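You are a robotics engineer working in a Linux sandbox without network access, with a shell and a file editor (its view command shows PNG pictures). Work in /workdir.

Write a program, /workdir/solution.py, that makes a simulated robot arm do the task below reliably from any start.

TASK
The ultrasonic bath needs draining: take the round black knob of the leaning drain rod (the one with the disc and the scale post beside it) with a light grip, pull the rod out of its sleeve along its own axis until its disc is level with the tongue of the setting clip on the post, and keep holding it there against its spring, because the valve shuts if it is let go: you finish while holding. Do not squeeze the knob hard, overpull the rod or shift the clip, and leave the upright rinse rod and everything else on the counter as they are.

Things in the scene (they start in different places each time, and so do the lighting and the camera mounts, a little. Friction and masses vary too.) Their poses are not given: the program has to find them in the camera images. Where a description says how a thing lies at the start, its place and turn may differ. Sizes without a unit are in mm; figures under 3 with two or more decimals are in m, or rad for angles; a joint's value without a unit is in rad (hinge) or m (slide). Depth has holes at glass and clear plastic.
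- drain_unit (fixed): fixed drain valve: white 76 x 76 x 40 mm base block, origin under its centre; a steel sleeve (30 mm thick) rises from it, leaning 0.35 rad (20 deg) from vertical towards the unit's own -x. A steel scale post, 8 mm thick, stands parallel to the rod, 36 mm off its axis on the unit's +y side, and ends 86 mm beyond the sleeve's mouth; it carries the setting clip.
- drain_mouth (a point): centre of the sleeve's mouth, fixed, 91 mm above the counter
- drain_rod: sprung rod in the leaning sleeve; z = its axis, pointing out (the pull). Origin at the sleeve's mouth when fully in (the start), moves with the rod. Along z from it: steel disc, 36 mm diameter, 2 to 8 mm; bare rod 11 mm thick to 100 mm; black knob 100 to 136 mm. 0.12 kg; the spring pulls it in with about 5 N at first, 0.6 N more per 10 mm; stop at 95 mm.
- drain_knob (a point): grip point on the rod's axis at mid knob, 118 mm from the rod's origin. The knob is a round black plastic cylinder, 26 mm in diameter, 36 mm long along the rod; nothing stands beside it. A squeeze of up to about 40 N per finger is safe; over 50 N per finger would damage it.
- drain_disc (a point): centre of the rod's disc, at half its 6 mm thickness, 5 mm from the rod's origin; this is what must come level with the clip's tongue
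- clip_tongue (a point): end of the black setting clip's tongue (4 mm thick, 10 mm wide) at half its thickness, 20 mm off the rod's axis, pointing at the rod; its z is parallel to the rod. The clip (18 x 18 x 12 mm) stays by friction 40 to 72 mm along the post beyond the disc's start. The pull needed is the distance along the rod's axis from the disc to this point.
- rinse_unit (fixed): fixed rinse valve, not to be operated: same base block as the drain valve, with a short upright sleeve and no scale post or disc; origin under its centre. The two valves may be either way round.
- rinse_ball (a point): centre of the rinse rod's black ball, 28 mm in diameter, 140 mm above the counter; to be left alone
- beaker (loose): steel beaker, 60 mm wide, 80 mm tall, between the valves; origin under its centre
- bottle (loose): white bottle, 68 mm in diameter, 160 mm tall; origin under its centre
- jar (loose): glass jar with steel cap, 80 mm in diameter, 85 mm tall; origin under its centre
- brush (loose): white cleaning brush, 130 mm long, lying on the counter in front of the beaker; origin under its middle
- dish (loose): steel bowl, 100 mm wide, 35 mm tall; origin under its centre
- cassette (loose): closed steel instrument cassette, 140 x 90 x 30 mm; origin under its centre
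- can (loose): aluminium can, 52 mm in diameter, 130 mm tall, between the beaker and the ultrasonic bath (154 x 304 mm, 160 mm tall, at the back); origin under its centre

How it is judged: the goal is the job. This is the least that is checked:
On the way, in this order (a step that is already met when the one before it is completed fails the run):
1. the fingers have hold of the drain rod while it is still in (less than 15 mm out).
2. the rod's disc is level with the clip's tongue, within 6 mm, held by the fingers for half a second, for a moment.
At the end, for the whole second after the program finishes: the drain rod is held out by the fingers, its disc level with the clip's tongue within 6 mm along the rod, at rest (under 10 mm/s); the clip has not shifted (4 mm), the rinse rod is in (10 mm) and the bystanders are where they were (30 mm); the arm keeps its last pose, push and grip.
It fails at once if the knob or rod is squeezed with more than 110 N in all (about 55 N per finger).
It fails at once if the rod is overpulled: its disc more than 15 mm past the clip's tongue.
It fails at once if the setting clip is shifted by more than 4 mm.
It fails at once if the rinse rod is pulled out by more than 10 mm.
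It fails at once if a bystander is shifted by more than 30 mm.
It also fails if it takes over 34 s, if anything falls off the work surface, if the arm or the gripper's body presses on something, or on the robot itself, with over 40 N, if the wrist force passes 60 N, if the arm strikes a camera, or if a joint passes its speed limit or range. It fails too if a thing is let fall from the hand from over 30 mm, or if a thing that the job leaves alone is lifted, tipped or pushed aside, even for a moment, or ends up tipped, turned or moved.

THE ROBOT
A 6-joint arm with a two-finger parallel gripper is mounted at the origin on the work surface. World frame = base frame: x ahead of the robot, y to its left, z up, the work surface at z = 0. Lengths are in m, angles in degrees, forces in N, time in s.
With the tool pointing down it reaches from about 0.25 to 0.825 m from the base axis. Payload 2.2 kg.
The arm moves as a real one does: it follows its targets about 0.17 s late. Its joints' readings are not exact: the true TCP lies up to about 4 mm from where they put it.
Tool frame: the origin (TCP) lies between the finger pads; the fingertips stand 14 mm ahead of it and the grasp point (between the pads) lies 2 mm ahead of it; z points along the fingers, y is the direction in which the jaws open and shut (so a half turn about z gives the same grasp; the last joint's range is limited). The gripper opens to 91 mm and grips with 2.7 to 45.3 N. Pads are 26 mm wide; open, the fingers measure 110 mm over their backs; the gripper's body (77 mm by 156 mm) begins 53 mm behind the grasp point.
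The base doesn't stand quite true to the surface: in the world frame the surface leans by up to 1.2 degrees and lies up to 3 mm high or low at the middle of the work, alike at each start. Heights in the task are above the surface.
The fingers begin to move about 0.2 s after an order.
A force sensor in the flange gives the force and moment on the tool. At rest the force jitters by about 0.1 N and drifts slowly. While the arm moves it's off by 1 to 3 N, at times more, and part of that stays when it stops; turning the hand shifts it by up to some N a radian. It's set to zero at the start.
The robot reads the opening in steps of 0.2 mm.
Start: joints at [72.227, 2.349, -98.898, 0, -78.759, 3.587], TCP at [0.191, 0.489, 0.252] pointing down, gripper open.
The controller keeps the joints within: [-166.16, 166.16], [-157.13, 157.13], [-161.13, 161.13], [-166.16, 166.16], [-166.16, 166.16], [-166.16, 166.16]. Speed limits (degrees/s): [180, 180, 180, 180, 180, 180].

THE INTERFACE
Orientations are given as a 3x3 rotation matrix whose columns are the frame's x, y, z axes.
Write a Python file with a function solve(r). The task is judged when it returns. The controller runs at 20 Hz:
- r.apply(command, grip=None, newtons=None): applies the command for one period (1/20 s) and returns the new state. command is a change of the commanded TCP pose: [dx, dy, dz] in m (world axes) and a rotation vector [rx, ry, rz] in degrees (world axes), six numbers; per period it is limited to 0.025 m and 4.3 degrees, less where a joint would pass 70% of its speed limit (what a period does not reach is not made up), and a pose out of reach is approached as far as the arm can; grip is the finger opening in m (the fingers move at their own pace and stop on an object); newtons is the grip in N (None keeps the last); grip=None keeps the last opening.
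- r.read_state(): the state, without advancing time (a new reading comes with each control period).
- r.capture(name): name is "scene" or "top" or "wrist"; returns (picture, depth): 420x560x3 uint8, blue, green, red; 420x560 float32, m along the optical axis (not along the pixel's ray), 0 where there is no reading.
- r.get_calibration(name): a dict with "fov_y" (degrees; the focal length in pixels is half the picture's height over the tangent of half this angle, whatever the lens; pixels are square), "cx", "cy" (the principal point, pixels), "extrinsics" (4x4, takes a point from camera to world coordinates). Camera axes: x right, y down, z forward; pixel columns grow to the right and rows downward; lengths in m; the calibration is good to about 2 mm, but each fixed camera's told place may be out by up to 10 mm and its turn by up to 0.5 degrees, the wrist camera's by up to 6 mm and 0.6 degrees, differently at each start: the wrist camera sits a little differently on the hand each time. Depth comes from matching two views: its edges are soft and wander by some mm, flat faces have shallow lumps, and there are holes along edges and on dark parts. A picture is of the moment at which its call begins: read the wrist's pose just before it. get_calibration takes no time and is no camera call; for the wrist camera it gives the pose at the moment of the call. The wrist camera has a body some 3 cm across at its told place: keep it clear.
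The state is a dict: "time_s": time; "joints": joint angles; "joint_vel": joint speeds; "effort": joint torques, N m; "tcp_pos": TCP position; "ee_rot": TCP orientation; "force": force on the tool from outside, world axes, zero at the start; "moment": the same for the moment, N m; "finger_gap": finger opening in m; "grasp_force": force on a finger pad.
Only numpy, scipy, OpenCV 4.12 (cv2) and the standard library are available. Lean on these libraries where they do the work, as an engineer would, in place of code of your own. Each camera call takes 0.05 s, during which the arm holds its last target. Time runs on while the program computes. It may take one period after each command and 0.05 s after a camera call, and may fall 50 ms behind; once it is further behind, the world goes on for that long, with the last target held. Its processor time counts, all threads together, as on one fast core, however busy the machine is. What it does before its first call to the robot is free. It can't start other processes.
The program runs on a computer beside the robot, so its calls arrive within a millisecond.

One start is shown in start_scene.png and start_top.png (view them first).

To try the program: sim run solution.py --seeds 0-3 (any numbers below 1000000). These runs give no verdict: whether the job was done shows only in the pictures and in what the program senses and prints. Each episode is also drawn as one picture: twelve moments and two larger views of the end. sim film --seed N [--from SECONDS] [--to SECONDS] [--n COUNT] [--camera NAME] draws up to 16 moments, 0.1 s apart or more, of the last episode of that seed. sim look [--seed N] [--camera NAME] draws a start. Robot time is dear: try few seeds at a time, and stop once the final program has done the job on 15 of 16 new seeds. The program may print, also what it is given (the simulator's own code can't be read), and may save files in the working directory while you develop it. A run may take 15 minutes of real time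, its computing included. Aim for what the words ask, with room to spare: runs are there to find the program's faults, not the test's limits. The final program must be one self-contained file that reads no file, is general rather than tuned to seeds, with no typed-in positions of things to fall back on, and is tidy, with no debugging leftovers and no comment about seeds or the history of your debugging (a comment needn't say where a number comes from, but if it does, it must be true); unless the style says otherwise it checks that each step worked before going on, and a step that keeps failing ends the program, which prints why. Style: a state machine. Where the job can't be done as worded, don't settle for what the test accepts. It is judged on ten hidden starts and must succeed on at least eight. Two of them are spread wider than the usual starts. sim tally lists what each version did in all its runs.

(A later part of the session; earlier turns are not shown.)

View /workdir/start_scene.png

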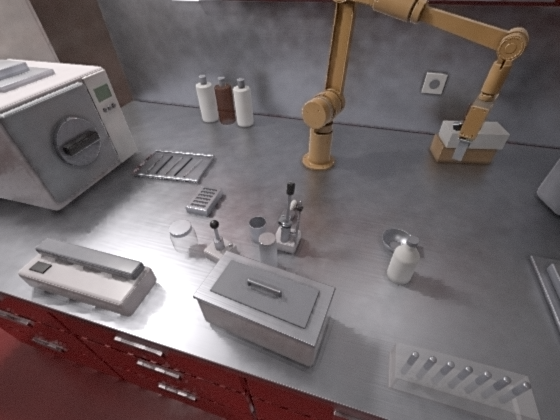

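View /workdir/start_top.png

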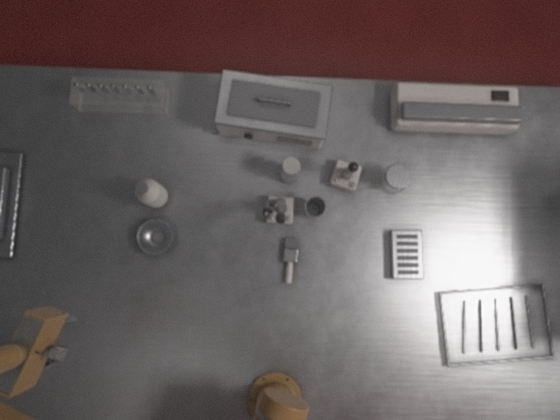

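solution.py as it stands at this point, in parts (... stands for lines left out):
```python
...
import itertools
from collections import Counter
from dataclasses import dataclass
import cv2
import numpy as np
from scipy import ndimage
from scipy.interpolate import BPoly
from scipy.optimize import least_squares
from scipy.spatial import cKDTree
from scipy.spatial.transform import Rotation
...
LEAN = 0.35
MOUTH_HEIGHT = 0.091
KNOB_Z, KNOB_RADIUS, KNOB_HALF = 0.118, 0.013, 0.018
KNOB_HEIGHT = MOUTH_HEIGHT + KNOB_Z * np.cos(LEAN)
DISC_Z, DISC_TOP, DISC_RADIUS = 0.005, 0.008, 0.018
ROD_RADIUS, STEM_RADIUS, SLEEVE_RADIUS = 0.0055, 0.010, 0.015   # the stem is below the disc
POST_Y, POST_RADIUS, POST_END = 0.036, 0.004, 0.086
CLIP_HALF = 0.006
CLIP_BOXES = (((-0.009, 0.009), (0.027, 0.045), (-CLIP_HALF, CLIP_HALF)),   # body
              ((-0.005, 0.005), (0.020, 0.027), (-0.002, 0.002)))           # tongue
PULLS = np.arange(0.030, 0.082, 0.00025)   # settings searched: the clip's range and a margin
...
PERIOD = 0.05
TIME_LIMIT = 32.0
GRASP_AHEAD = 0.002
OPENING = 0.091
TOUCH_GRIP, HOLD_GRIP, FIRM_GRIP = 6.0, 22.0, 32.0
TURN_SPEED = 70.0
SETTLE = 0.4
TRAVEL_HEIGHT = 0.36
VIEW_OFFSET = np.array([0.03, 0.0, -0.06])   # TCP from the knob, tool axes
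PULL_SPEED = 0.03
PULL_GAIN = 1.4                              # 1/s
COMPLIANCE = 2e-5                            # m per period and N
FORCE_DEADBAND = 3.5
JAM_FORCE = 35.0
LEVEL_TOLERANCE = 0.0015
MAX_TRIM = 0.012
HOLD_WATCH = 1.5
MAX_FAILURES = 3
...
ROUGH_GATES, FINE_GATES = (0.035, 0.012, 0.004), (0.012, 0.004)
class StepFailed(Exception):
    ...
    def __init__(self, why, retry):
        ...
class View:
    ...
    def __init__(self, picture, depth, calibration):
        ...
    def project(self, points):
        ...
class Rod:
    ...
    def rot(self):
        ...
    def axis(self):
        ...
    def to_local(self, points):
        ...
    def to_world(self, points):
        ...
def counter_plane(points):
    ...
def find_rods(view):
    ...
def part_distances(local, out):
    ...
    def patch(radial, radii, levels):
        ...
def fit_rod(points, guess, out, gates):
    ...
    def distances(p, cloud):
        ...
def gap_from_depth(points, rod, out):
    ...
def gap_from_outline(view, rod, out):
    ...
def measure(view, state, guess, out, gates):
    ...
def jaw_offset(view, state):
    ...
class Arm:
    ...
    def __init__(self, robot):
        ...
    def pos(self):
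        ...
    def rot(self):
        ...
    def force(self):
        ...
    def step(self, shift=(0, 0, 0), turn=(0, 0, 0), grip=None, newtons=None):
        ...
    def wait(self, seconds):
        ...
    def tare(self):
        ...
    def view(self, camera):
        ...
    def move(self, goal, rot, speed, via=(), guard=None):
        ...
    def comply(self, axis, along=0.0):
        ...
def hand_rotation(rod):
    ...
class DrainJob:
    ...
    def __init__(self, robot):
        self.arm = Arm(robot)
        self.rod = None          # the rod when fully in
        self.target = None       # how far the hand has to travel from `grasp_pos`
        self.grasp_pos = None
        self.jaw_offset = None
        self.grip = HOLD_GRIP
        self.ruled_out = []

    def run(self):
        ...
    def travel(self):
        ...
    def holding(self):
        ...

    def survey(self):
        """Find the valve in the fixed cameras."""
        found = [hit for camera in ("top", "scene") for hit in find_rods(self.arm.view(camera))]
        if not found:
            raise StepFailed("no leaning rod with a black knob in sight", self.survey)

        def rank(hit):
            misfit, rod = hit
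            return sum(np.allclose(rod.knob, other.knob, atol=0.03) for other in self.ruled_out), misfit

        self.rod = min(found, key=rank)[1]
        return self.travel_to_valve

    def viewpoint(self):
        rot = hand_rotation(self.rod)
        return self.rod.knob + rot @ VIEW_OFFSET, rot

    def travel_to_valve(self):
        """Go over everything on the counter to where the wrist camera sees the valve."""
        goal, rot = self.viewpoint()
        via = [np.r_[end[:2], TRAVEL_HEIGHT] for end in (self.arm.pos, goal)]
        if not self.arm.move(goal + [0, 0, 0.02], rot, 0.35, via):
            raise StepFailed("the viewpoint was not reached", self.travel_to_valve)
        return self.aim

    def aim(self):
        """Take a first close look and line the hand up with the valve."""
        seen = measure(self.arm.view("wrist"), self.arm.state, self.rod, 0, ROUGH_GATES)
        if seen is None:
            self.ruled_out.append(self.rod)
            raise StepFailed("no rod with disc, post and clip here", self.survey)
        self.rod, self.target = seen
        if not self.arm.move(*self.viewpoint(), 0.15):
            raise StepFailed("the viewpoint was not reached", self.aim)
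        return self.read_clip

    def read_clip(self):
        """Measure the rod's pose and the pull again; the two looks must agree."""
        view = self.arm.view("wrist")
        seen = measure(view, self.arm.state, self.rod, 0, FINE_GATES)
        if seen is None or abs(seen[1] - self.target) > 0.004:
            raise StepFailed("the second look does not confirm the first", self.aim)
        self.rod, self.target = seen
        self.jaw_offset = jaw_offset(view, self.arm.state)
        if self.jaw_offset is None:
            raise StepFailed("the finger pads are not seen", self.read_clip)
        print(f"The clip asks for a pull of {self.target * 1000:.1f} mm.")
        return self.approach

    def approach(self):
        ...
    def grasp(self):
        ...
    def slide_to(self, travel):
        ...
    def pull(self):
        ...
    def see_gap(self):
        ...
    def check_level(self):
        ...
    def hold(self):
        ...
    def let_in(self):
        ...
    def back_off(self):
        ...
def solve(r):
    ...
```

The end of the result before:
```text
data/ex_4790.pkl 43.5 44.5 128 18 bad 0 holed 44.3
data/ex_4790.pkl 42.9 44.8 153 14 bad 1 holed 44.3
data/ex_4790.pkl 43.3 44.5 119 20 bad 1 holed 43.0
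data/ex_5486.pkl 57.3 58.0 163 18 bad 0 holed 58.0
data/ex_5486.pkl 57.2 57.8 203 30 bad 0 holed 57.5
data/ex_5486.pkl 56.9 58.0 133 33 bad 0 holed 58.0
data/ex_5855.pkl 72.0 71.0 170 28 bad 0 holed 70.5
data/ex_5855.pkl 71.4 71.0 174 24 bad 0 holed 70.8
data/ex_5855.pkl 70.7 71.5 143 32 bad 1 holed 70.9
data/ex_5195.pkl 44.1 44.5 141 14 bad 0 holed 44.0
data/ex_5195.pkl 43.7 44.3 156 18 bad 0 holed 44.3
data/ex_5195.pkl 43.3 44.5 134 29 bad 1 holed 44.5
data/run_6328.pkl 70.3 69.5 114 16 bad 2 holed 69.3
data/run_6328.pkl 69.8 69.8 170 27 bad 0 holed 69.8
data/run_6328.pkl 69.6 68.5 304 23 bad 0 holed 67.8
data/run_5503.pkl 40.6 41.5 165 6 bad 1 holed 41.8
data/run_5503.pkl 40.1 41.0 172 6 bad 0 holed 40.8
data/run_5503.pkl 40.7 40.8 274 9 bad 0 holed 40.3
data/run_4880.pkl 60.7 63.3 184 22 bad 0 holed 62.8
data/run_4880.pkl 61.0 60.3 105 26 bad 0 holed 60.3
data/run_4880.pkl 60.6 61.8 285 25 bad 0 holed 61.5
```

```bash
cd /workdir; python3 - <<'E'
s=open('solution.py').read()
def rep(a,b):
    global s
    assert s.count(a)==1,a
    s=s.replace(a,b)
def between(a,b,new):
    global s
    i=s.index(a);j=s.index(b,i);s=s[:i]+new+s[j:]
between("\n        def rank(hit)","    def viewpoint",'''        self.candidates = itertools.cycle(rod for _, rod in sorted(found, key=lambda hit: hit[0]))
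        return self.choose

    def choose(self):
        """Take the next most valve-like of the survey's finds."""
        self.rod = next(self.candidates)
        return self.travel_to_valve

''')
rep("self.ruled_out = []","self.candidates = None")
between('''        seen = measure(self.arm.view("wrist"), self.arm.state, self.rod, 0, ROUGH''',"        self.rod, self.target = seen",'''        view = self.arm.view("wrist")
        for guess in [self.rod] + [rod for _, rod in find_rods(view)]:
            seen = measure(view, self.arm.state, guess, 0, ROUGH_GATES)
            if seen:
                break
        else:
            raise StepFailed("no rod with disc, post and clip here", self.choose)
''')
rep('''        via = [np.r_[end[:2], TRAVEL_HEIGHT] for end in (self.arm.pos, goal)]
''','''        via = [np.r_[end[:2], TRAVEL_HEIGHT] for end in (self.arm.pos, goal)]
''')
open('solution.py','w').write(s)
E
cat > t12.py <<'E'
exec(open('t11.py').read().split("f=lambda")[0])
import time
for fn,v,st,g,out,gates in items:
    if gates==ROUGH_GATES:
        rod,_=measure(v,st,g,out,gates);t=time.process_time()
        print([(round(m,4),((r.knob-rod.knob)*1e3).round(),np.degrees(r.angles[0]-rod.angles[0]).round(),bool(measure(v,st,r,0,gates))) for m,r in find_rods(v)],round(time.process_time()-t,2))
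E
OMP_NUM_THREADS=1 python3 t12.py; cat solution.py; sim run solution.py --seeds 100-105
```

```text
[(np.float64(0.0025), array([ 7., -1.,  1.]), np.float64(-7.0), True)] 0.11
[(np.float64(0.0025), array([ 8., -1.,  1.]), np.float64(-7.0), True)] 0.11
[] 0.03
[(np.float64(0.0052), array([43., 83.,  3.]), np.float64(117.0), False), (np.float64(0.0027), array([ 7., -0.,  1.]), np.float64(-11.0), True)] 0.61
[(np.float64(0.0024), array([ 8., -1.,  1.]), np.float64(-11.0), True)] 0.12
[] 0.03
[(np.float64(0.0025), array([7., 1., 1.]), np.float64(-9.0), True), (np.float64(0.009), array([-21.,  49.,   2.]), np.float64(-13.0), False)] 0.6
[(np.float64(0.0025), array([8., 1., 1.]), np.float64(-14.0), True)] 0.12
[] 0.03
[(np.float64(0.0028), array([ 6., -1., -1.]), np.float64(-7.0), True)] 0.11
[(np.float64(0.0023), array([ 7., -1., -1.]), np.float64(-8.0), True)] 0.12
[] 0.02
[(np.float64(0.0025), array([ 6., -5., -0.]), np.float64(-8.0), True)] 0.11
[(np.float64(0.0026), array([5., 6., 1.]), np.float64(-12.0), True)] 0.11
[(np.float64(0.0023), array([8., 1., 0.]), np.float64(-15.0), True)] 0.11
"""Pull the drain rod out until its disc is level with the setting clip, and hold it.

The fixed cameras find the valve roughly. The wrist camera then fits a model of the valve
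to its depth picture and reads the pull that is needed from the disc and the clip. The hand
grips the knob, pulls along the rod while giving way sideways, and checks the level by sight.

Rod frame: origin at the rod's origin, z out along the rod, y towards the scale post.
"""
import itertools
from collections import Counter
from dataclasses import dataclass

import cv2
import numpy as np
from scipy import ndimage
from scipy.interpolate import BPoly
from scipy.optimize import least_squares
from scipy.spatial import cKDTree
from scipy.spatial.transform import Rotation

# The valve (m, rad); Z values lie along the rod, from its origin.
LEAN = 0.35
MOUTH_HEIGHT = 0.091
KNOB_Z, KNOB_RADIUS, KNOB_HALF = 0.118, 0.013, 0.018
KNOB_HEIGHT = MOUTH_HEIGHT + KNOB_Z * np.cos(LEAN)
DISC_Z, DISC_TOP, DISC_RADIUS = 0.005, 0.008, 0.018
ROD_RADIUS, STEM_RADIUS, SLEEVE_RADIUS = 0.0055, 0.010, 0.015   # the stem is below the disc
POST_Y, POST_RADIUS, POST_END = 0.036, 0.004, 0.086
CLIP_HALF = 0.006
CLIP_BOXES = (((-0.009, 0.009), (0.027, 0.045), (-CLIP_HALF, CLIP_HALF)),   # body
              ((-0.005, 0.005), (0.020, 0.027), (-0.002, 0.002)))           # tongue
PULLS = np.arange(0.030, 0.082, 0.00025)   # settings searched: the clip's range and a margin

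# The robot and its handling (m, s, N, degrees).
PERIOD = 0.05
TIME_LIMIT = 32.0
GRASP_AHEAD = 0.002
OPENING = 0.091
TOUCH_GRIP, HOLD_GRIP, FIRM_GRIP = 6.0, 22.0, 32.0
TURN_SPEED = 70.0
SETTLE = 0.4
TRAVEL_HEIGHT = 0.36
VIEW_OFFSET = np.array([0.03, 0.0, -0.06])   # TCP from the knob, tool axes
PULL_SPEED = 0.03
PULL_GAIN = 1.4                              # 1/s
COMPLIANCE = 2e-5                            # m per period and N
FORCE_DEADBAND = 3.5
JAM_FORCE = 35.0
LEVEL_TOLERANCE = 0.0015
MAX_TRIM = 0.012
HOLD_WATCH = 1.5
MAX_FAILURES = 3

# How near the model a point must lie to enter each round of a fit (m).
ROUGH_GATES, FINE_GATES = (0.035, 0.012, 0.004), (0.012, 0.004)


class StepFailed(Exception):
    """A step did not work; `retry` is the state to go on from."""

    def __init__(self, why, retry):
        super().__init__(why)
        self.retry = retry


# ---------------------------------------------------------------- perception

class View:
    """One picture, with its depth turned into world points."""

    def __init__(self, picture, depth, calibration):
        self.grey = cv2.cvtColor(picture, cv2.COLOR_BGR2GRAY).astype(np.float32)
        self.depth = depth
        self.valid = depth > 0
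        self.focal = depth.shape[0] / 2 / np.tan(np.radians(calibration["fov_y"]) / 2)
        self.centre = np.array([calibration["cx"], calibration["cy"]])
        pose = np.asarray(calibration["extrinsics"])
        self.rot, self.pos = pose[:3, :3], pose[:3, 3]
        v, u = np.indices(depth.shape)
        rays = np.dstack([(u - self.centre[0]) / self.focal, (v - self.centre[1]) / self.focal,
                          np.ones(depth.shape)])
        self.points = (rays * depth[..., None]) @ self.rot.T + self.pos

    def project(self, points):
        """Pixels and depths of world points."""
        local = (points - self.pos) @ self.rot
        return local[..., :2] / local[..., 2:] * self.focal + self.centre, local[..., 2]


@dataclass
class Rod:
    """Pose of the rod: the knob's centre, and yaw, pitch and roll of the rod frame."""
    knob: np.ndarray
    angles: np.ndarray

    @property
    def rot(self):
        return Rotation.from_euler("ZYX", self.angles).as_matrix()

    @property
    def axis(self):
        return self.rot[:, 2]

    def to_local(self, points):
        return (points - self.knob) @ self.rot + [0, 0, KNOB_Z]

    def to_world(self, points):
        return (points - np.array([0, 0, KNOB_Z])) @ self.rot.T + self.knob


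def counter_plane(points):
    """Coefficients (a, b, c) of the counter, z = a x + b y + c."""
    low = points[np.abs(points[:, 2]) < 0.035]
    low = low[::max(1, len(low) // 1500)]
    design = np.c_[low[:, :2], np.ones(len(low))]
    return least_squares(lambda p: design @ p - low[:, 2], np.zeros(3), jac=lambda p: design.copy(),
                         loss="cauchy", f_scale=0.003).x


def find_rods(view):
    """(misfit, Rod) for each small dark thing at knob height with a leaning stem under it."""
    x, y, z = np.moveaxis(view.points, -1, 0)
    reach = np.hypot(x, y)
    area = view.valid & (x > 0.15) & (reach > 0.25) & (reach < 0.85)
    a, b, c = counter_plane(view.points[area])
    height = z - (a * x + b * y + c)
    raised = view.points[area & (height > 0.02)]
    counter_grey = np.median(view.grey[area])
    yaws = np.radians(np.arange(-180, 180, 4))
    axes = np.c_[-np.sin(LEAN) * np.cos(yaws), -np.sin(LEAN) * np.sin(yaws),
                 np.full(len(yaws), np.cos(LEAN))]
    stems = -axes[:, None] * np.linspace(0.04, 0.165, 12)[:, None]
    labels, _ = ndimage.label(area & (height > KNOB_HEIGHT - 0.024), np.ones((3, 3)))
    found = []
    for pixels in ndimage.value_indices(labels, ignore_value=0).values():
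        blob = view.points[pixels]
        if (len(blob) < 6 or np.ptp(blob[:, :2], axis=0).max() > 0.07
                or abs(np.percentile(height[pixels], 80) - KNOB_HEIGHT - 0.01) > 0.025
                or np.percentile(view.grey[pixels], 25) > 0.8 * counter_grey):
            continue
        knob = np.median(blob, axis=0)
        knob[2] = a * knob[0] + b * knob[1] + c + KNOB_HEIGHT
        near = raised[np.linalg.norm(raised[:, :2] - knob[:2], axis=1) < 0.13]
        misfit = np.minimum(cKDTree(near).query(knob + stems)[0], 0.03).mean(axis=1)
        if misfit.min() < 0.018:
            found.append((misfit.min(), Rod(knob, np.array([yaws[misfit.argmin()], -LEAN, 0]))))
    return found


def part_distances(local, out):
    """Distances of rod-frame points to each surface seen from above, with the rod `out` m out."""
    x, y, z = local.T
    from_rod, from_post = np.hypot(x, y), np.hypot(x, y - POST_Y)

    def patch(radial, radii, levels):
        return np.hypot(radial - np.clip(radial, *radii), z - np.clip(z, *levels))

    knob_top = KNOB_Z + KNOB_HALF
    return {
        "knob": patch(from_rod, (KNOB_RADIUS,) * 2, (KNOB_Z - KNOB_HALF, knob_top)),
        "knob top": patch(from_rod, (0, KNOB_RADIUS), (knob_top,) * 2),
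        "rod": patch(from_rod, (ROD_RADIUS,) * 2, (DISC_TOP, KNOB_Z - KNOB_HALF)),
        "stem": patch(from_rod, (STEM_RADIUS,) * 2, (-out, 0)),
        "disc": patch(from_rod, (ROD_RADIUS, DISC_RADIUS), (DISC_TOP,) * 2),
        "sleeve": patch(from_rod, (SLEEVE_RADIUS,) * 2, (-0.05 - out, -out)),
        "post": patch(from_post, (POST_RADIUS,) * 2, (-0.04 - out, POST_END - out)),
    }


def fit_rod(points, guess, out, gates):
    """Fit the valve's model to world points, taking those within each of `gates` in turn."""
    def distances(p, cloud):
        return np.min(list(part_distances(Rod(p[:3], p[3:]).to_local(cloud), out).values()), axis=0)

    p = np.r_[guess.knob, guess.angles]
    points = points[np.linalg.norm(points - guess.to_world([0, 0, 0.05]), axis=1) < 0.14]
    points = points[points[:, 2] > guess.knob[2] - out * np.cos(LEAN) - KNOB_HEIGHT + 0.06]
    for gate in gates:
        cloud = points[distances(p, points) < gate]
        if len(cloud) < 200:
            return None
        cloud = cloud[::max(1, len(cloud) // 1000)]
        # The known lean enters as twenty more residuals for pitch and for roll.
        p = least_squares(lambda p: np.r_[distances(p, cloud), np.repeat(p[4:] + [LEAN, 0], 20) * 4 * gate],
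                          p, loss="soft_l1" if gate > 0.02 else "cauchy", f_scale=gate / 5,
                          x_scale=[1, 1, 1, 10, 10, 10], ftol=1e-4, max_nfev=25).x
    rod = Rod(p[:3], p[3:])
    support = {name: np.sum(d < 0.0015) for name, d in part_distances(rod.to_local(points), out).items()}
    upright = np.abs(p[4:] + [LEAN, 0]).max() < np.radians(4)
    return rod if upright and min(support["disc"], support["rod"], support["post"]) > 80 else None


def gap_from_depth(points, rod, out):
    """How far the tongue lies beyond the disc, from the clip's top face round the post, or None."""
    x, y, z = rod.to_local(points).T
    face = (np.abs(x) < 0.008) & (np.abs(y - POST_Y) < 0.008) & (np.hypot(x, y - POST_Y) > 0.0055)
    levels = z[face] - CLIP_HALF - DISC_Z
    gaps = PULLS - out
    counts = np.sum(np.abs(levels - gaps[:, None]) < 0.0015, axis=1)
    best = gaps[counts.argmax()]
    if counts.max() < max(40, 1.5 * counts[np.abs(gaps - best) > 0.012].max()):
        return None
    return np.median(levels[np.abs(levels - best) < 0.003])


def gap_from_outline(view, rod, out):
    """The same from the clip's dark outline, for when it leaves holes in the depth."""
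    gaps = PULLS - out
    corners = np.array([list(itertools.product(*box)) for box in CLIP_BOXES])
    pixels, depths = view.project(rod.to_world(corners + np.outer(gaps + DISC_Z, [0, 0, 1])[:, None, None]))
    left, top = np.floor(pixels.min(axis=(0, 1, 2))).astype(int)
    right, bottom = np.ceil(pixels.max(axis=(0, 1, 2))).astype(int) + 1
    if min(left, top) < 0 or bottom > view.grey.shape[0] or right > view.grey.shape[1]:
        return None
    window = np.s_[top:bottom, left:right]
    grey = view.grey[window]
    black, bright = np.percentile(grey, [4, 65])
    darkness = np.clip((0.75 - (grey - black) / max(bright - black, 1.0)) / 0.4, 0, 1)
    darkness[view.depth[window] > depths.max() + 0.03] *= 0.5   # dark things on the counter

    scores = []
    for gap, boxes in zip(gaps, pixels):
        post = [(x, POST_Y + y, z) for x, y, z in itertools.product(
            (-POST_RADIUS, POST_RADIUS), (-POST_RADIUS, POST_RADIUS),
            (gap + DISC_Z + CLIP_HALF, POST_END - out))]
        outline = np.zeros(grey.shape, np.uint8)
        # The post above the clip hides a part of it.
        for shape, value in zip([*boxes, view.project(rod.to_world(post))[0]], (1, 1, 0)):
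            hull = cv2.convexHull(np.round((shape - [left, top]) * 16).astype(np.int32))
            cv2.fillConvexPoly(outline, hull, value, shift=4)
        scores.append(darkness[outline > 0].mean())
    scores = ndimage.gaussian_filter1d(scores, 3)
    best = scores.argmax()
    return gaps[best] if scores[best] > 0.5 and 0 < best < len(gaps) - 1 else None


def measure(view, state, guess, out, gates):
    """(Rod, distance from disc to tongue) from a wrist view, or None."""
    points = view.points[view.valid]
    points = points[(points - state["tcp_pos"]) @ state["ee_rot"][:, 2] > 0.02]   # not the hand
    for along, turn in ((0, 0), (0.008, 0), (-0.008, 0), (0, 0.5), (0, -0.5)):
        start = Rod(guess.knob + along * guess.axis, guess.angles + [turn, 0, 0])
        rod = fit_rod(points, start, out, gates)
        if rod is None:
            continue
        gap = gap_from_depth(points, rod, out)
        if gap is None:
            gap = gap_from_outline(view, rod, out)
        if gap is not None:
            return rod, gap
    return None


def jaw_offset(view, state):
    """Where along the tool's y the wrist camera sees the middle between the open pads, or None."""
    x, y, z = ((view.points[view.valid] - state["tcp_pos"]) @ state["ee_rot"]).T
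    pads = [y[(np.abs(x) < 0.008) & (np.abs(z) < 0.008) & (np.abs(side * y - state["finger_gap"] / 2) < 0.012)]
            for side in (-1, 1)]
    if min(map(len, pads)) < 30:
        return None
    return np.mean([np.median(pad) for pad in pads])


# ---------------------------------------------------------------- motion

class Arm:
    """The robot, with moves in free space and compliant moves while holding."""

    def __init__(self, robot):
        self.robot = robot
        self.state = robot.read_state()
        self.force_zero = np.zeros(3)

    @property
    def pos(self):
        return self.state["tcp_pos"]

    @property
    def rot(self):
        return self.state["ee_rot"]

    @property
    def force(self):
        return self.state["force"] - self.force_zero

    def step(self, shift=(0, 0, 0), turn=(0, 0, 0), grip=None, newtons=None):
        self.state = self.robot.apply(np.r_[shift, turn], grip, newtons)

    def wait(self, seconds):
        for _ in range(round(seconds / PERIOD)):
            self.step()

    def tare(self):
        readings = []
        for _ in range(4):
            self.step()
            readings.append(self.state["force"])
        self.force_zero = np.mean(readings, axis=0)

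    def view(self, camera):
        calibration = self.robot.get_calibration(camera)
        return View(*self.robot.capture(camera), calibration)

    def move(self, goal, rot, speed, via=(), guard=None):
        """Move smoothly to a pose, along the Bezier curve shaped by the `via` points.

        Returns whether it arrived; stops short if the force passes `guard`.
        """
        curve = BPoly(np.array([self.pos, *via, goal])[:, None], [0, 1])
        turn = Rotation.from_matrix(rot @ self.rot.T).as_rotvec(degrees=True)
        pace = np.linalg.norm(curve.derivative()(np.linspace(0.2, 0.8, 7)), axis=1).max()
        seconds = 1.5 * max(pace / speed, np.linalg.norm(turn) / TURN_SPEED) + 0.2
        t = np.linspace(0, 1, int(seconds / PERIOD) + 2)
        progress = t * t * (3 - 2 * t)
        for shift, share in zip(np.diff(curve(progress), axis=0), np.diff(progress)):
            self.step(shift, turn * share)
            if guard and np.linalg.norm(self.force) > guard:
                self.wait(SETTLE)
                return False
        self.wait(SETTLE)
        return np.linalg.norm(goal - self.pos) < 0.004

    def comply(self, axis, along=0.0):
        """One period: go `along` the axis and give way to force across it."""
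        side = self.force - axis * (self.force @ axis)
        size = np.linalg.norm(side)
        give = min(COMPLIANCE * max(size - FORCE_DEADBAND, 0), 0.0003)
        self.step(axis * along + side / max(size, 1e-6) * give)


def hand_rotation(rod):
    """Jaws across the rod, camera on the side the rod leans away from.

    The hand tips against the lean so the camera sees disc and clip from the side,
    but less so at long reach.
    """
    tip = np.interp(np.hypot(*rod.knob[:2]), [0.66, 0.74], np.radians([15, 0]))
    return (rod.rot @ Rotation.from_euler("Y", LEAN + tip).as_matrix()) * [1, -1, -1]


# ---------------------------------------------------------------- the job

class DrainJob:
    """State machine: each state is a method that returns the next one, or None when done."""

    def __init__(self, robot):
        self.arm = Arm(robot)
        self.rod = None          # the rod when fully in
        self.target = None       # how far the hand has to travel from `grasp_pos`
        self.grasp_pos = None
        self.jaw_offset = None
        self.grip = HOLD_GRIP
        self.candidates = None

    def run(self):
        state, failures = self.survey, Counter()
        while state:
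            if self.arm.state["time_s"] > TIME_LIMIT:
                print(f"Stopped before '{state.__name__}': out of time.")
                return
            try:
                state = state()
            except StepFailed as failure:
                failures[state] += 1
                print(f"'{state.__name__}' failed: {failure}.")
                if failures[state] >= MAX_FAILURES:
                    print("Stopped: this step keeps failing.")
                    return
                state = failure.retry

    @property
    def travel(self):
        return (self.arm.pos - self.grasp_pos) @ self.rod.axis

    def holding(self):
        state = self.arm.state
        return abs(state["finger_gap"] - 2 * KNOB_RADIUS) < 0.004 and state["grasp_force"] > 0.5 * self.grip

    def survey(self):
        """Find the valve in the fixed cameras."""
        found = [hit for camera in ("top", "scene") for hit in find_rods(self.arm.view(camera))]
        if not found:
            raise StepFailed("no leaning rod with a black knob in sight", self.survey)
        self.candidates = itertools.cycle(rod for _, rod in sorted(found, key=lambda hit: hit[0]))
        return self.choose

    def choose(self):
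        """Take the next most valve-like of the survey's finds."""
        self.rod = next(self.candidates)
        return self.travel_to_valve

    def viewpoint(self):
        rot = hand_rotation(self.rod)
        return self.rod.knob + rot @ VIEW_OFFSET, rot

    def travel_to_valve(self):
        """Go over everything on the counter to where the wrist camera sees the valve."""
        goal, rot = self.viewpoint()
        via = [np.r_[end[:2], TRAVEL_HEIGHT] for end in (self.arm.pos, goal)]
        if not self.arm.move(goal + [0, 0, 0.02], rot, 0.35, via):
            raise StepFailed("the viewpoint was not reached", self.travel_to_valve)
        return self.aim

    def aim(self):
        """Take a first close look and line the hand up with the valve."""
        view = self.arm.view("wrist")
        for guess in [self.rod] + [rod for _, rod in find_rods(view)]:
            seen = measure(view, self.arm.state, guess, 0, ROUGH_GATES)
            if seen:
                break
        else:
            raise StepFailed("no rod with disc, post and clip here", self.choose)
        self.rod, self.target = seen
        if not self.arm.move(*self.viewpoint(), 0.15):
            raise StepFailed("the viewpoint was not reached", self.aim)
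        return self.read_clip

    def read_clip(self):
        """Measure the rod's pose and the pull again; the two looks must agree."""
        view = self.arm.view("wrist")
        seen = measure(view, self.arm.state, self.rod, 0, FINE_GATES)
        if seen is None or abs(seen[1] - self.target) > 0.004:
            raise StepFailed("the second look does not confirm the first", self.aim)
        self.rod, self.target = seen
        self.jaw_offset = jaw_offset(view, self.arm.state)
        if self.jaw_offset is None:
            raise StepFailed("the finger pads are not seen", self.read_clip)
        print(f"The clip asks for a pull of {self.target * 1000:.1f} mm.")
        return self.approach

    def approach(self):
        """Bring the open fingers round the knob."""
        rot = hand_rotation(self.rod)
        goal = self.rod.knob - rot @ [0, self.jaw_offset, GRASP_AHEAD]
        self.arm.tare()
        if not self.arm.move(goal, rot, 0.09, [goal + 0.04 * self.rod.axis], guard=12):
            raise StepFailed("the hand did not get to the knob", self.back_off)
        return self.grasp

    def grasp(self):
        """Close softly on the knob, then take the holding grip."""
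        arm = self.arm
        arm.tare()
        arm.step(grip=0.0, newtons=TOUCH_GRIP)
        for _ in range(round(2.5 / PERIOD)):
            arm.comply(self.rod.axis)
            if arm.state["finger_gap"] < 2 * KNOB_RADIUS + 0.002:
                break
        arm.step(grip=0.0, newtons=self.grip)
        arm.wait(SETTLE)
        if not self.holding():
            raise StepFailed("the knob is not between the pads", self.back_off)
        self.grasp_pos = arm.pos.copy()
        return self.pull

    def slide_to(self, travel):
        """Servo the hand's measured travel along the rod, as the arm gives under load.

        Returns False if the hold is lost, the rod jams or the hand does not get there.
        """
        speed, arrived = 0.0, 0
        for _ in range(round(7.0 / PERIOD)):
            error = travel - self.travel
            arrived = arrived + 1 if abs(error) < 0.0008 else 0
            if arrived >= 6:
                return True
            limit = min(abs(speed) + 0.004, PULL_SPEED)
            speed = 0.0 if arrived else np.clip(PULL_GAIN * error + 0.002 * np.sign(error), -limit, limit)
            self.arm.comply(self.rod.axis, speed * PERIOD)
            if not self.holding() or np.linalg.norm(self.arm.force) > JAM_FORCE:
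                return False
        return False

    def pull(self):
        """Pull the rod out to the measured setting."""
        if not self.slide_to(self.target):
            raise StepFailed("the knob slipped or the rod jammed", self.let_in)
        return self.check_level

    def see_gap(self):
        """Distance from the held rod's disc to the tongue, from three wrist pictures, or None."""
        guess = Rod(self.rod.knob + self.arm.pos - self.grasp_pos, self.rod.angles)
        gaps = []
        for _ in range(3):
            seen = measure(self.arm.view("wrist"), self.arm.state, guess, self.travel, FINE_GATES)
            self.arm.step()
            if seen:
                gaps.append(seen[1])
        return np.median(gaps) if len(gaps) >= 2 and np.ptp(gaps) < 0.003 else None

    def check_level(self):
        """See disc and tongue together, and trim the pull if they are not level."""
        if -self.arm.force @ self.rod.axis < 2.5:
            raise StepFailed("the spring's pull is not felt", self.let_in)
        gap = self.see_gap()
        if gap is None or abs(gap) > MAX_TRIM:
            raise StepFailed("the disc is not seen beside the tongue", self.check_level)
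        if abs(gap) > LEVEL_TOLERANCE:
            self.target = self.travel + gap
            raise StepFailed(f"the disc is {-gap * 1000:+.1f} mm from the tongue", self.pull)
        return self.hold

    def hold(self):
        """Stand still, make sure that the hold lasts, and finish holding."""
        start = self.travel
        for _ in range(round(HOLD_WATCH / PERIOD)):
            self.arm.step()
            if not self.holding():
                raise StepFailed("the knob slipped", self.let_in)
            if abs(self.travel - start) > 0.001:
                raise StepFailed("the arm is not at rest", self.pull)
        gap = self.see_gap()
        if gap is None or abs(gap) > 2 * LEVEL_TOLERANCE:
            raise StepFailed("the level did not last", self.check_level)
        print(f"Done: holding the disc {-gap * 1000:+.1f} mm from the tongue, "
              f"with a grip of {self.arm.state['grasp_force']:.0f} N.")
        return None

    def let_in(self):
        """Guide the rod back into its sleeve before a new, firmer try."""
        self.arm.wait(SETTLE)
        self.slide_to(0.0)
        self.grip = FIRM_GRIP
        return self.back_off

    def back_off(self):
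        """Open the hand and return to the viewpoint."""
        self.arm.step(grip=OPENING)
        self.arm.wait(0.8)
        goal, rot = self.viewpoint()
        if not self.arm.move(goal, rot, 0.12, [self.arm.pos + 0.04 * self.rod.axis]):
            raise StepFailed("the viewpoint was not reached", self.back_off)
        return self.aim


def solve(r):
    DrainJob(r).run()
seed 100: ran (15.67 s, 0.07 s of it while the program computed)
  peaks (forces smoothed over 0.04 s; joint_speed as a share of its limit): {'wrist_N': 13.65, 'joint_speed': 0.21}
  printed:
    The clip asks for a pull of 46.1 mm.
    Done: holding the disc -0.1 mm from the tongue, with a grip of 22 N.
seed 101: ran (16.46 s, 0.06 s of it while the program computed)
  peaks (forces smoothed over 0.04 s; joint_speed as a share of its limit): {'wrist_N': 15.88, 'joint_speed': 0.23}
  printed:
    The clip asks for a pull of 47.6 mm.
    Done: holding the disc +0.8 mm from the tongue, with a grip of 22 N.
seed 102: ran (15.92 s, 0.33 s of it while the program computed)
  peaks (forces smoothed over 0.04 s; joint_speed as a share of its limit): {'wrist_N': 15.07, 'joint_speed': 0.22}
  printed:
    The clip asks for a pull of 47.5 mm.
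    Done: holding the disc -0.2 mm from the tongue, with a grip of 22 N.
seed 103: ran (16.72 s, 0.07 s of it while the program computed)
  peaks (forces smoothed over 0.04 s; joint_speed as a share of its limit): {'wrist_N': 14.99, 'joint_speed': 0.25}
  printed:
    The clip asks for a pull of 54.2 mm.
    Done: holding the disc +0.5 mm from the tongue, with a grip of 22 N.
seed 104: ran (15.45 s)
  peaks (forces smoothed over 0.04 s; joint_speed as a share of its limit): {'wrist_N': 15.47, 'joint_speed': 0.22}
  printed:
    The clip asks for a pull of 65.5 mm.
    Done: holding the disc -0.6 mm from the tongue, with a grip of 22 N.
seed 105: ran (15.0 s, 0.05 s of it while the program computed)
  peaks (forces smoothed over 0.04 s; joint_speed as a share of its limit): {'wrist_N': 15.15, 'joint_speed': 0.19}
  printed:
    The clip asks for a pull of 49.1 mm.
    Done: holding the disc -0.0 mm from the tongue, with a grip of 22 N.
seed 100 drawn, picture: /workdir/pics/film_20_100.png
seed 101 drawn, picture: /workdir/pics/film_20_101.png
seed 102 drawn, picture: /workdir/pics/film_20_102.png
seed 103 drawn, picture: /workdir/pics/film_20_103.png
seed 104 drawn, picture: /workdir/pics/film_20_104.png
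seed 105 drawn, picture: /workdir/pics/film_20_105.png
6 run
```

```bash
cd /workdir; sim run solution.py --seeds 106-115 | grep -v drawn; python3 - <<'E'
import cv2,glob,numpy as np
fs=[sorted(glob.glob('pics/film_*_%d.png'%s))[-1] for s in range(100,116)]
I=[cv2.imread(f) for f in fs]
T=[cv2.convertScaleAbs(i[675:1075,100:500],alpha=1.3) for i in I]
cv2.imwrite('pics/a.png',np.vstack([np.hstack(T[k:k+4]) for k in range(0,16,4)]))
T=[np.hstack([i[0:225,0:300],i[450:675,900:1200]])for i in I]
cv2.imwrite('pics/b.png',cv2.resize(np.vstack([np.hstack(T[k:k+2]) for k in range(0,16,2)]),None,fx=1.2,fy=1.2))
E
sim tally solution.py
```

View /workdir/pics/a.png

View /workdir/pics/b.png

```text
seed 106: ran (17.91 s, 0.16 s of it while the program computed)
  peaks (forces smoothed over 0.04 s; joint_speed as a share of its limit): {'wrist_N': 13.16, 'joint_speed': 0.23}
  printed:
    The clip asks for a pull of 41.6 mm.
    Done: holding the disc -0.8 mm from the tongue, with a grip of 22 N.
seed 107: ran (16.27 s, 0.07 s of it while the program computed)
  peaks (forces smoothed over 0.04 s; joint_speed as a share of its limit): {'wrist_N': 17.85, 'joint_speed': 0.21}
  printed:
    The clip asks for a pull of 66.1 mm.
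    Done: holding the disc +0.4 mm from the tongue, with a grip of 22 N.
seed 108: ran (15.97 s, 0.07 s of it while the program computed)
  peaks (forces smoothed over 0.04 s; joint_speed as a share of its limit): {'wrist_N': 14.61, 'joint_speed': 0.19}
  printed:
    The clip asks for a pull of 59.6 mm.
    Done: holding the disc +0.1 mm from the tongue, with a grip of 22 N.
seed 109: ran (17.62 s, 0.17 s of it while the program computed)
  peaks (forces smoothed over 0.04 s; joint_speed as a share of its limit): {'wrist_N': 15.42, 'joint_speed': 0.24}
  printed:
    The clip asks for a pull of 71.8 mm.
    Done: holding the disc -0.1 mm from the tongue, with a grip of 22 N.
seed 110: ran (16.83 s, 0.08 s of it while the program computed)
  peaks (forces smoothed over 0.04 s; joint_speed as a share of its limit): {'wrist_N': 16.18, 'joint_speed': 0.22}
  printed:
    The clip asks for a pull of 54.8 mm.
    Done: holding the disc +0.5 mm from the tongue, with a grip of 22 N.
seed 111: ran (15.81 s, 0.06 s of it while the program computed)
  peaks (forces smoothed over 0.04 s; joint_speed as a share of its limit): {'wrist_N': 16.08, 'joint_speed': 0.21}
  printed:
    The clip asks for a pull of 45.8 mm.
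    Done: holding the disc -0.2 mm from the tongue, with a grip of 22 N.
seed 112: ran (15.79 s, 0.24 s of it while the program computed)
  peaks (forces smoothed over 0.04 s; joint_speed as a share of its limit): {'wrist_N': 13.73, 'joint_speed': 0.22}
  printed:
    The clip asks for a pull of 63.2 mm.
    Done: holding the disc +0.5 mm from the tongue, with a grip of 22 N.
seed 113: ran (16.61 s, 0.06 s of it while the program computed)
  peaks (forces smoothed over 0.04 s; joint_speed as a share of its limit): {'wrist_N': 16.2, 'joint_speed': 0.22}
  printed:
    The clip asks for a pull of 62.7 mm.
    Done: holding the disc +0.4 mm from the tongue, with a grip of 22 N.
seed 114: ran (17.33 s, 0.08 s of it while the program computed)
  peaks (forces smoothed over 0.04 s; joint_speed as a share of its limit): {'wrist_N': 16.1, 'joint_speed': 0.26}
  printed:
    The clip asks for a pull of 43.1 mm.
    Done: holding the disc +0.1 mm from the tongue, with a grip of 22 N.
seed 115: ran (17.16 s, 0.31 s of it while the program computed)
  peaks (forces smoothed over 0.04 s; joint_speed as a share of its limit): {'wrist_N': 15.88, 'joint_speed': 0.22}
  printed:
    The clip asks for a pull of 53.3 mm.
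    Done: holding the disc -0.3 mm from the tongue, with a grip of 22 N.
10 run
version 1, cap.py: 4 runs, on seeds 0-3; peak wrist force 0 N, highest fall 0 mm, largest shift of a thing to be left alone 0 mm
version 2, explore.py: 4 runs, on seeds 3-6; peak wrist force 1 N, highest fall 0 mm, largest shift of a thing to be left alone 0 mm
version 3, dbg.py: 2 runs, on seeds 0-1; peak wrist force 19 N, highest fall 0 mm, largest shift of a thing to be left alone 0 mm
version 4, dbg.py: 1 runs, on seeds 0; peak wrist force 15 N, highest fall 0 mm, largest shift of a thing to be left alone 0 mm
version 5, dbg.py: 3 runs, on seeds 0-2; peak wrist force 16 N, highest fall 0 mm, largest shift of a thing to be left alone 0 mm
version 6, solution.py as it stands: 16 runs, on seeds 100-115; peak wrist force 18 N, highest fall 0 mm, largest shift of a thing to be left alone 0 mm
```

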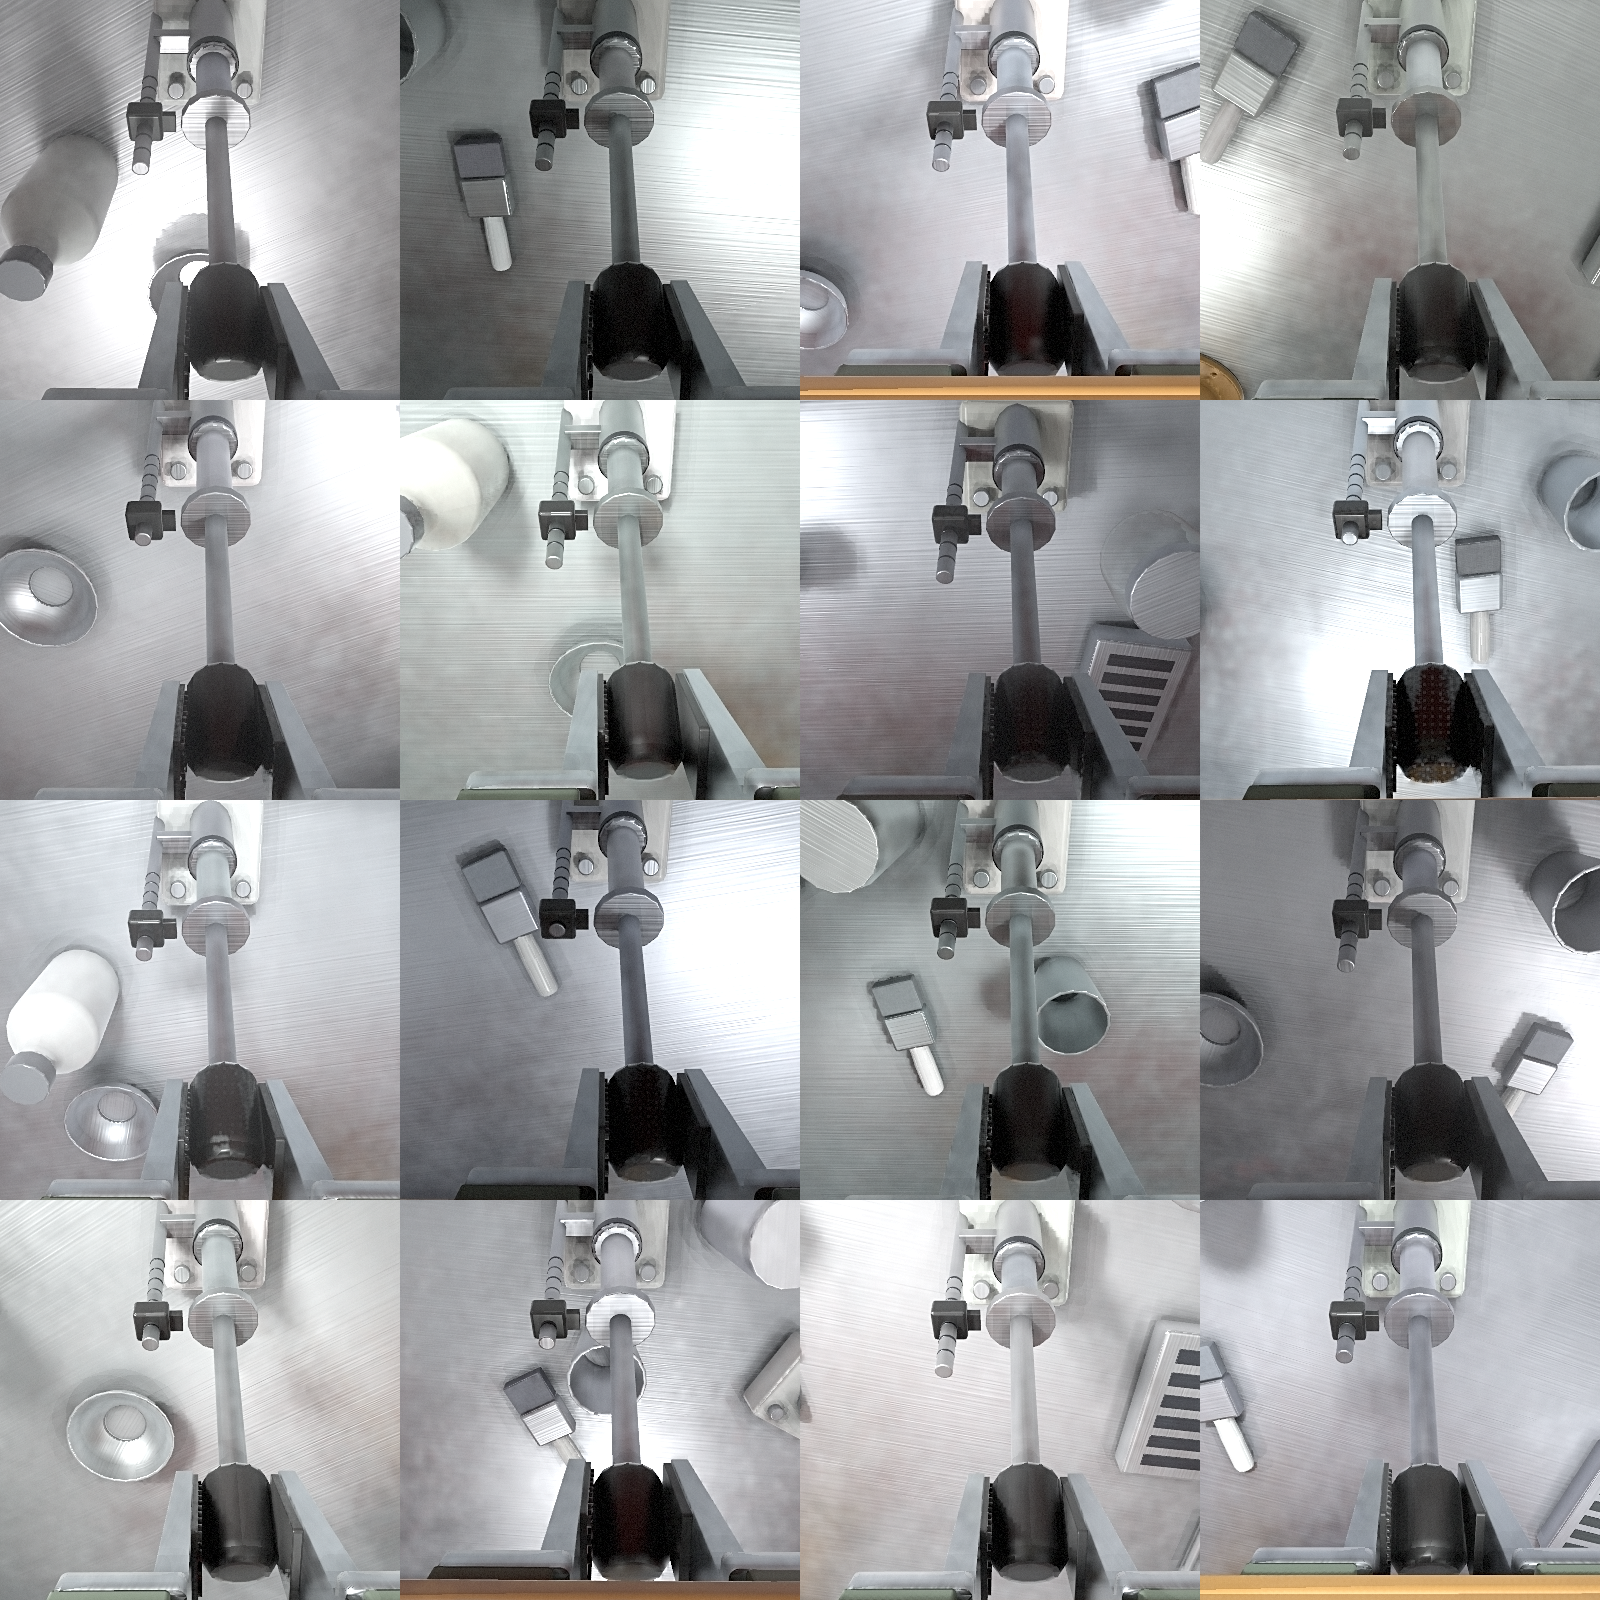

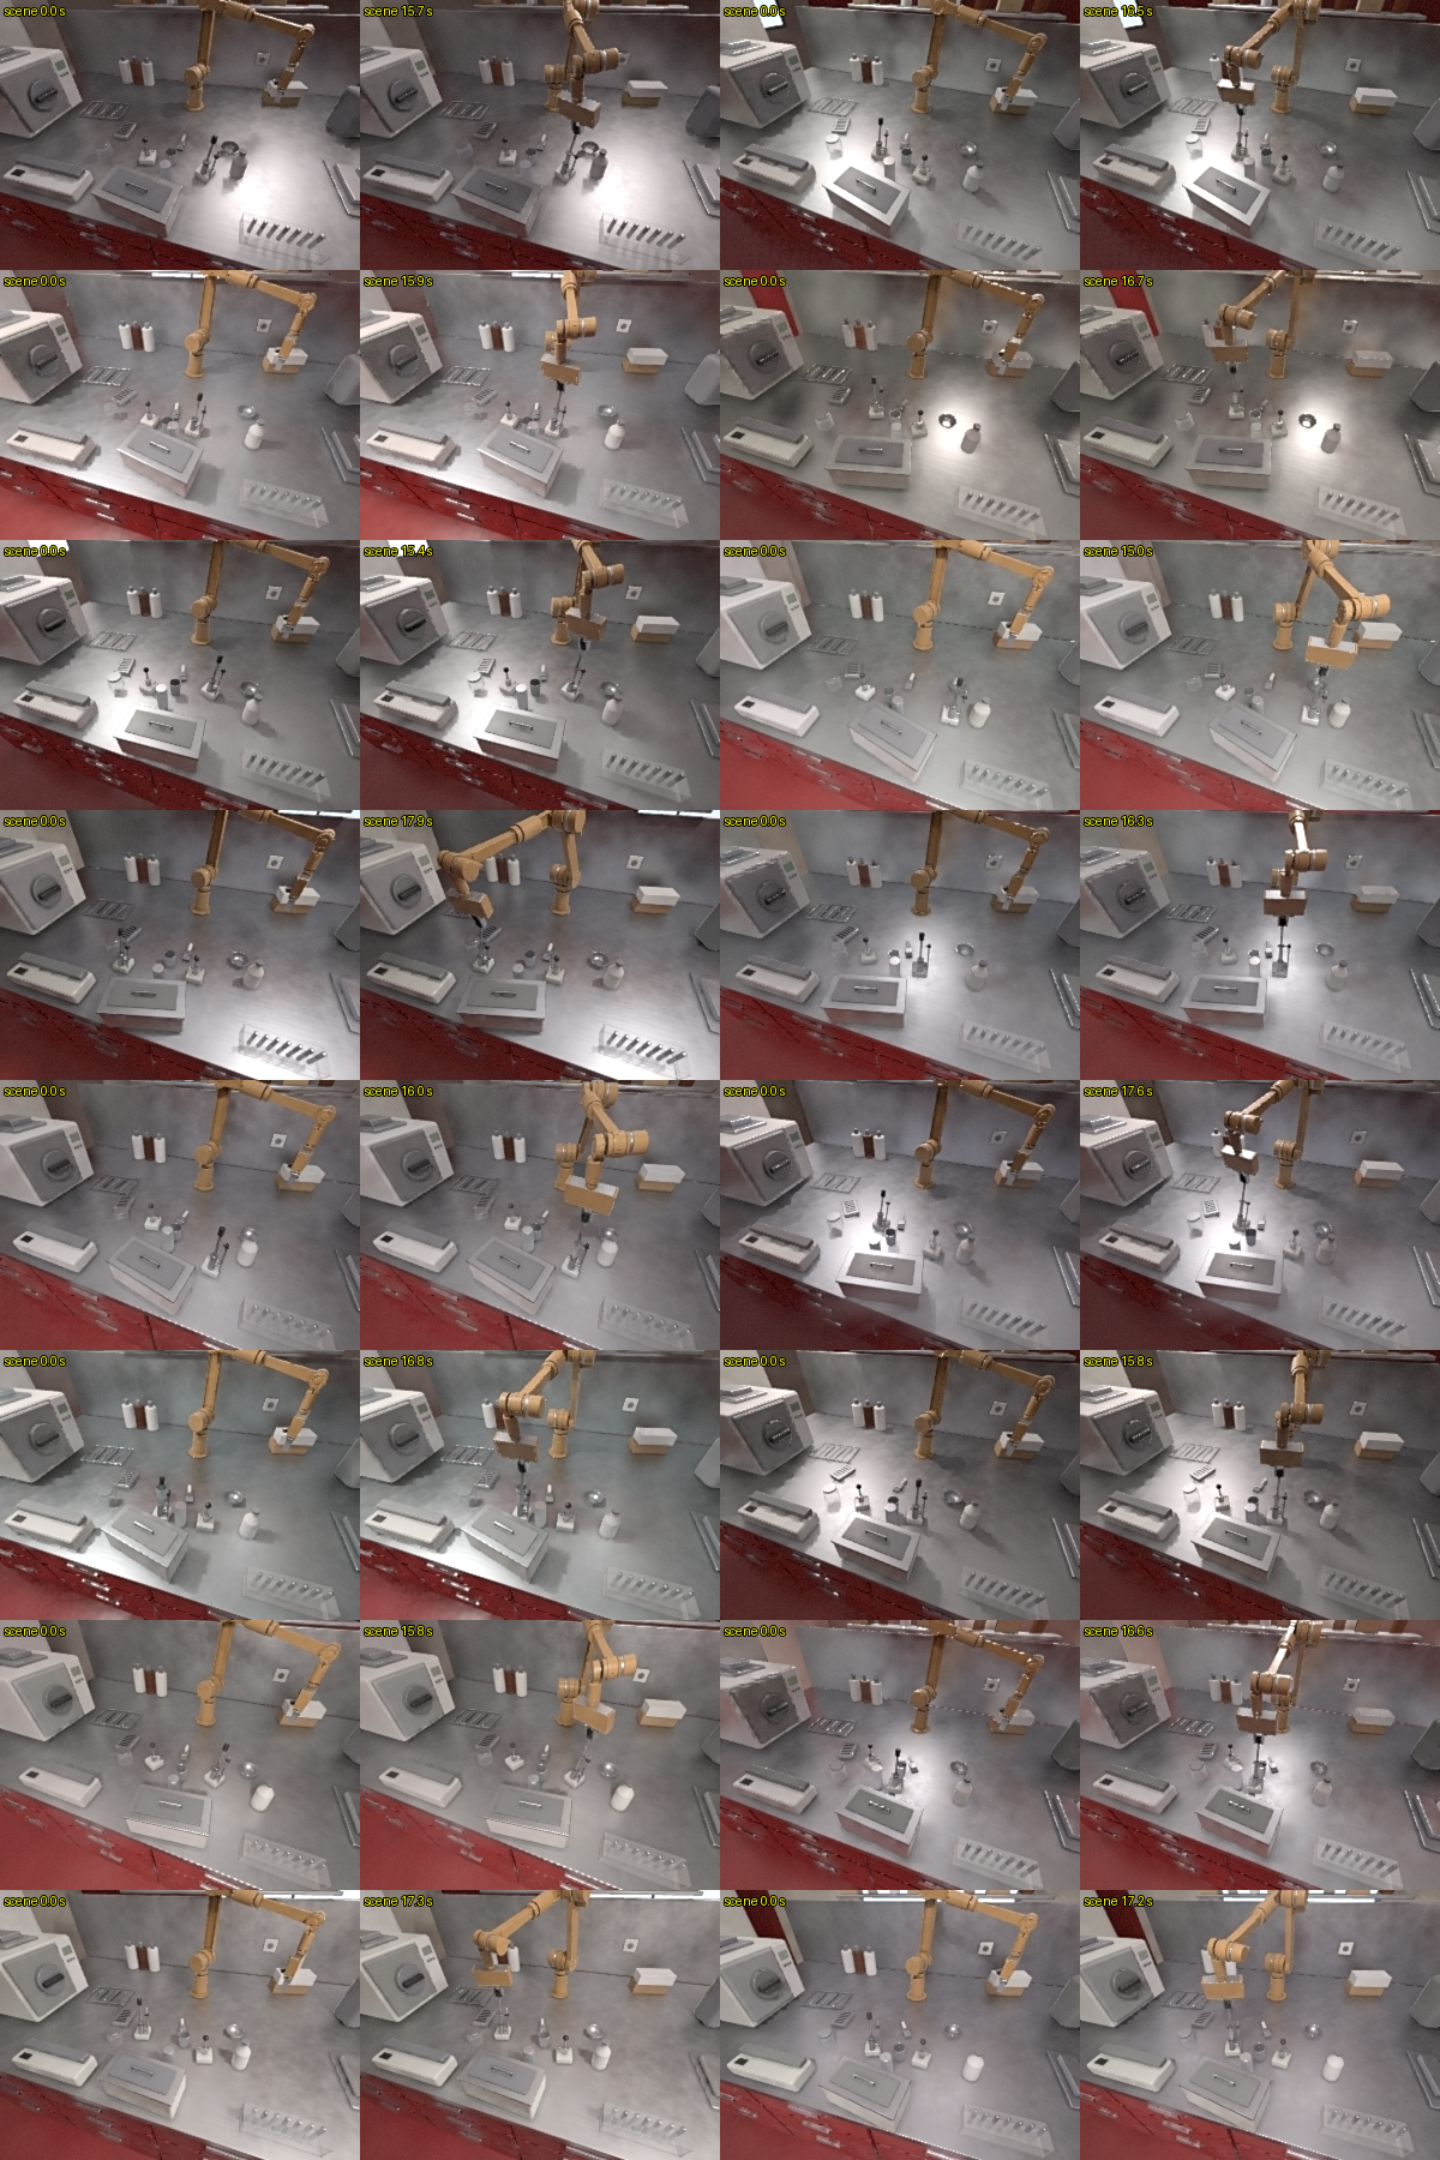

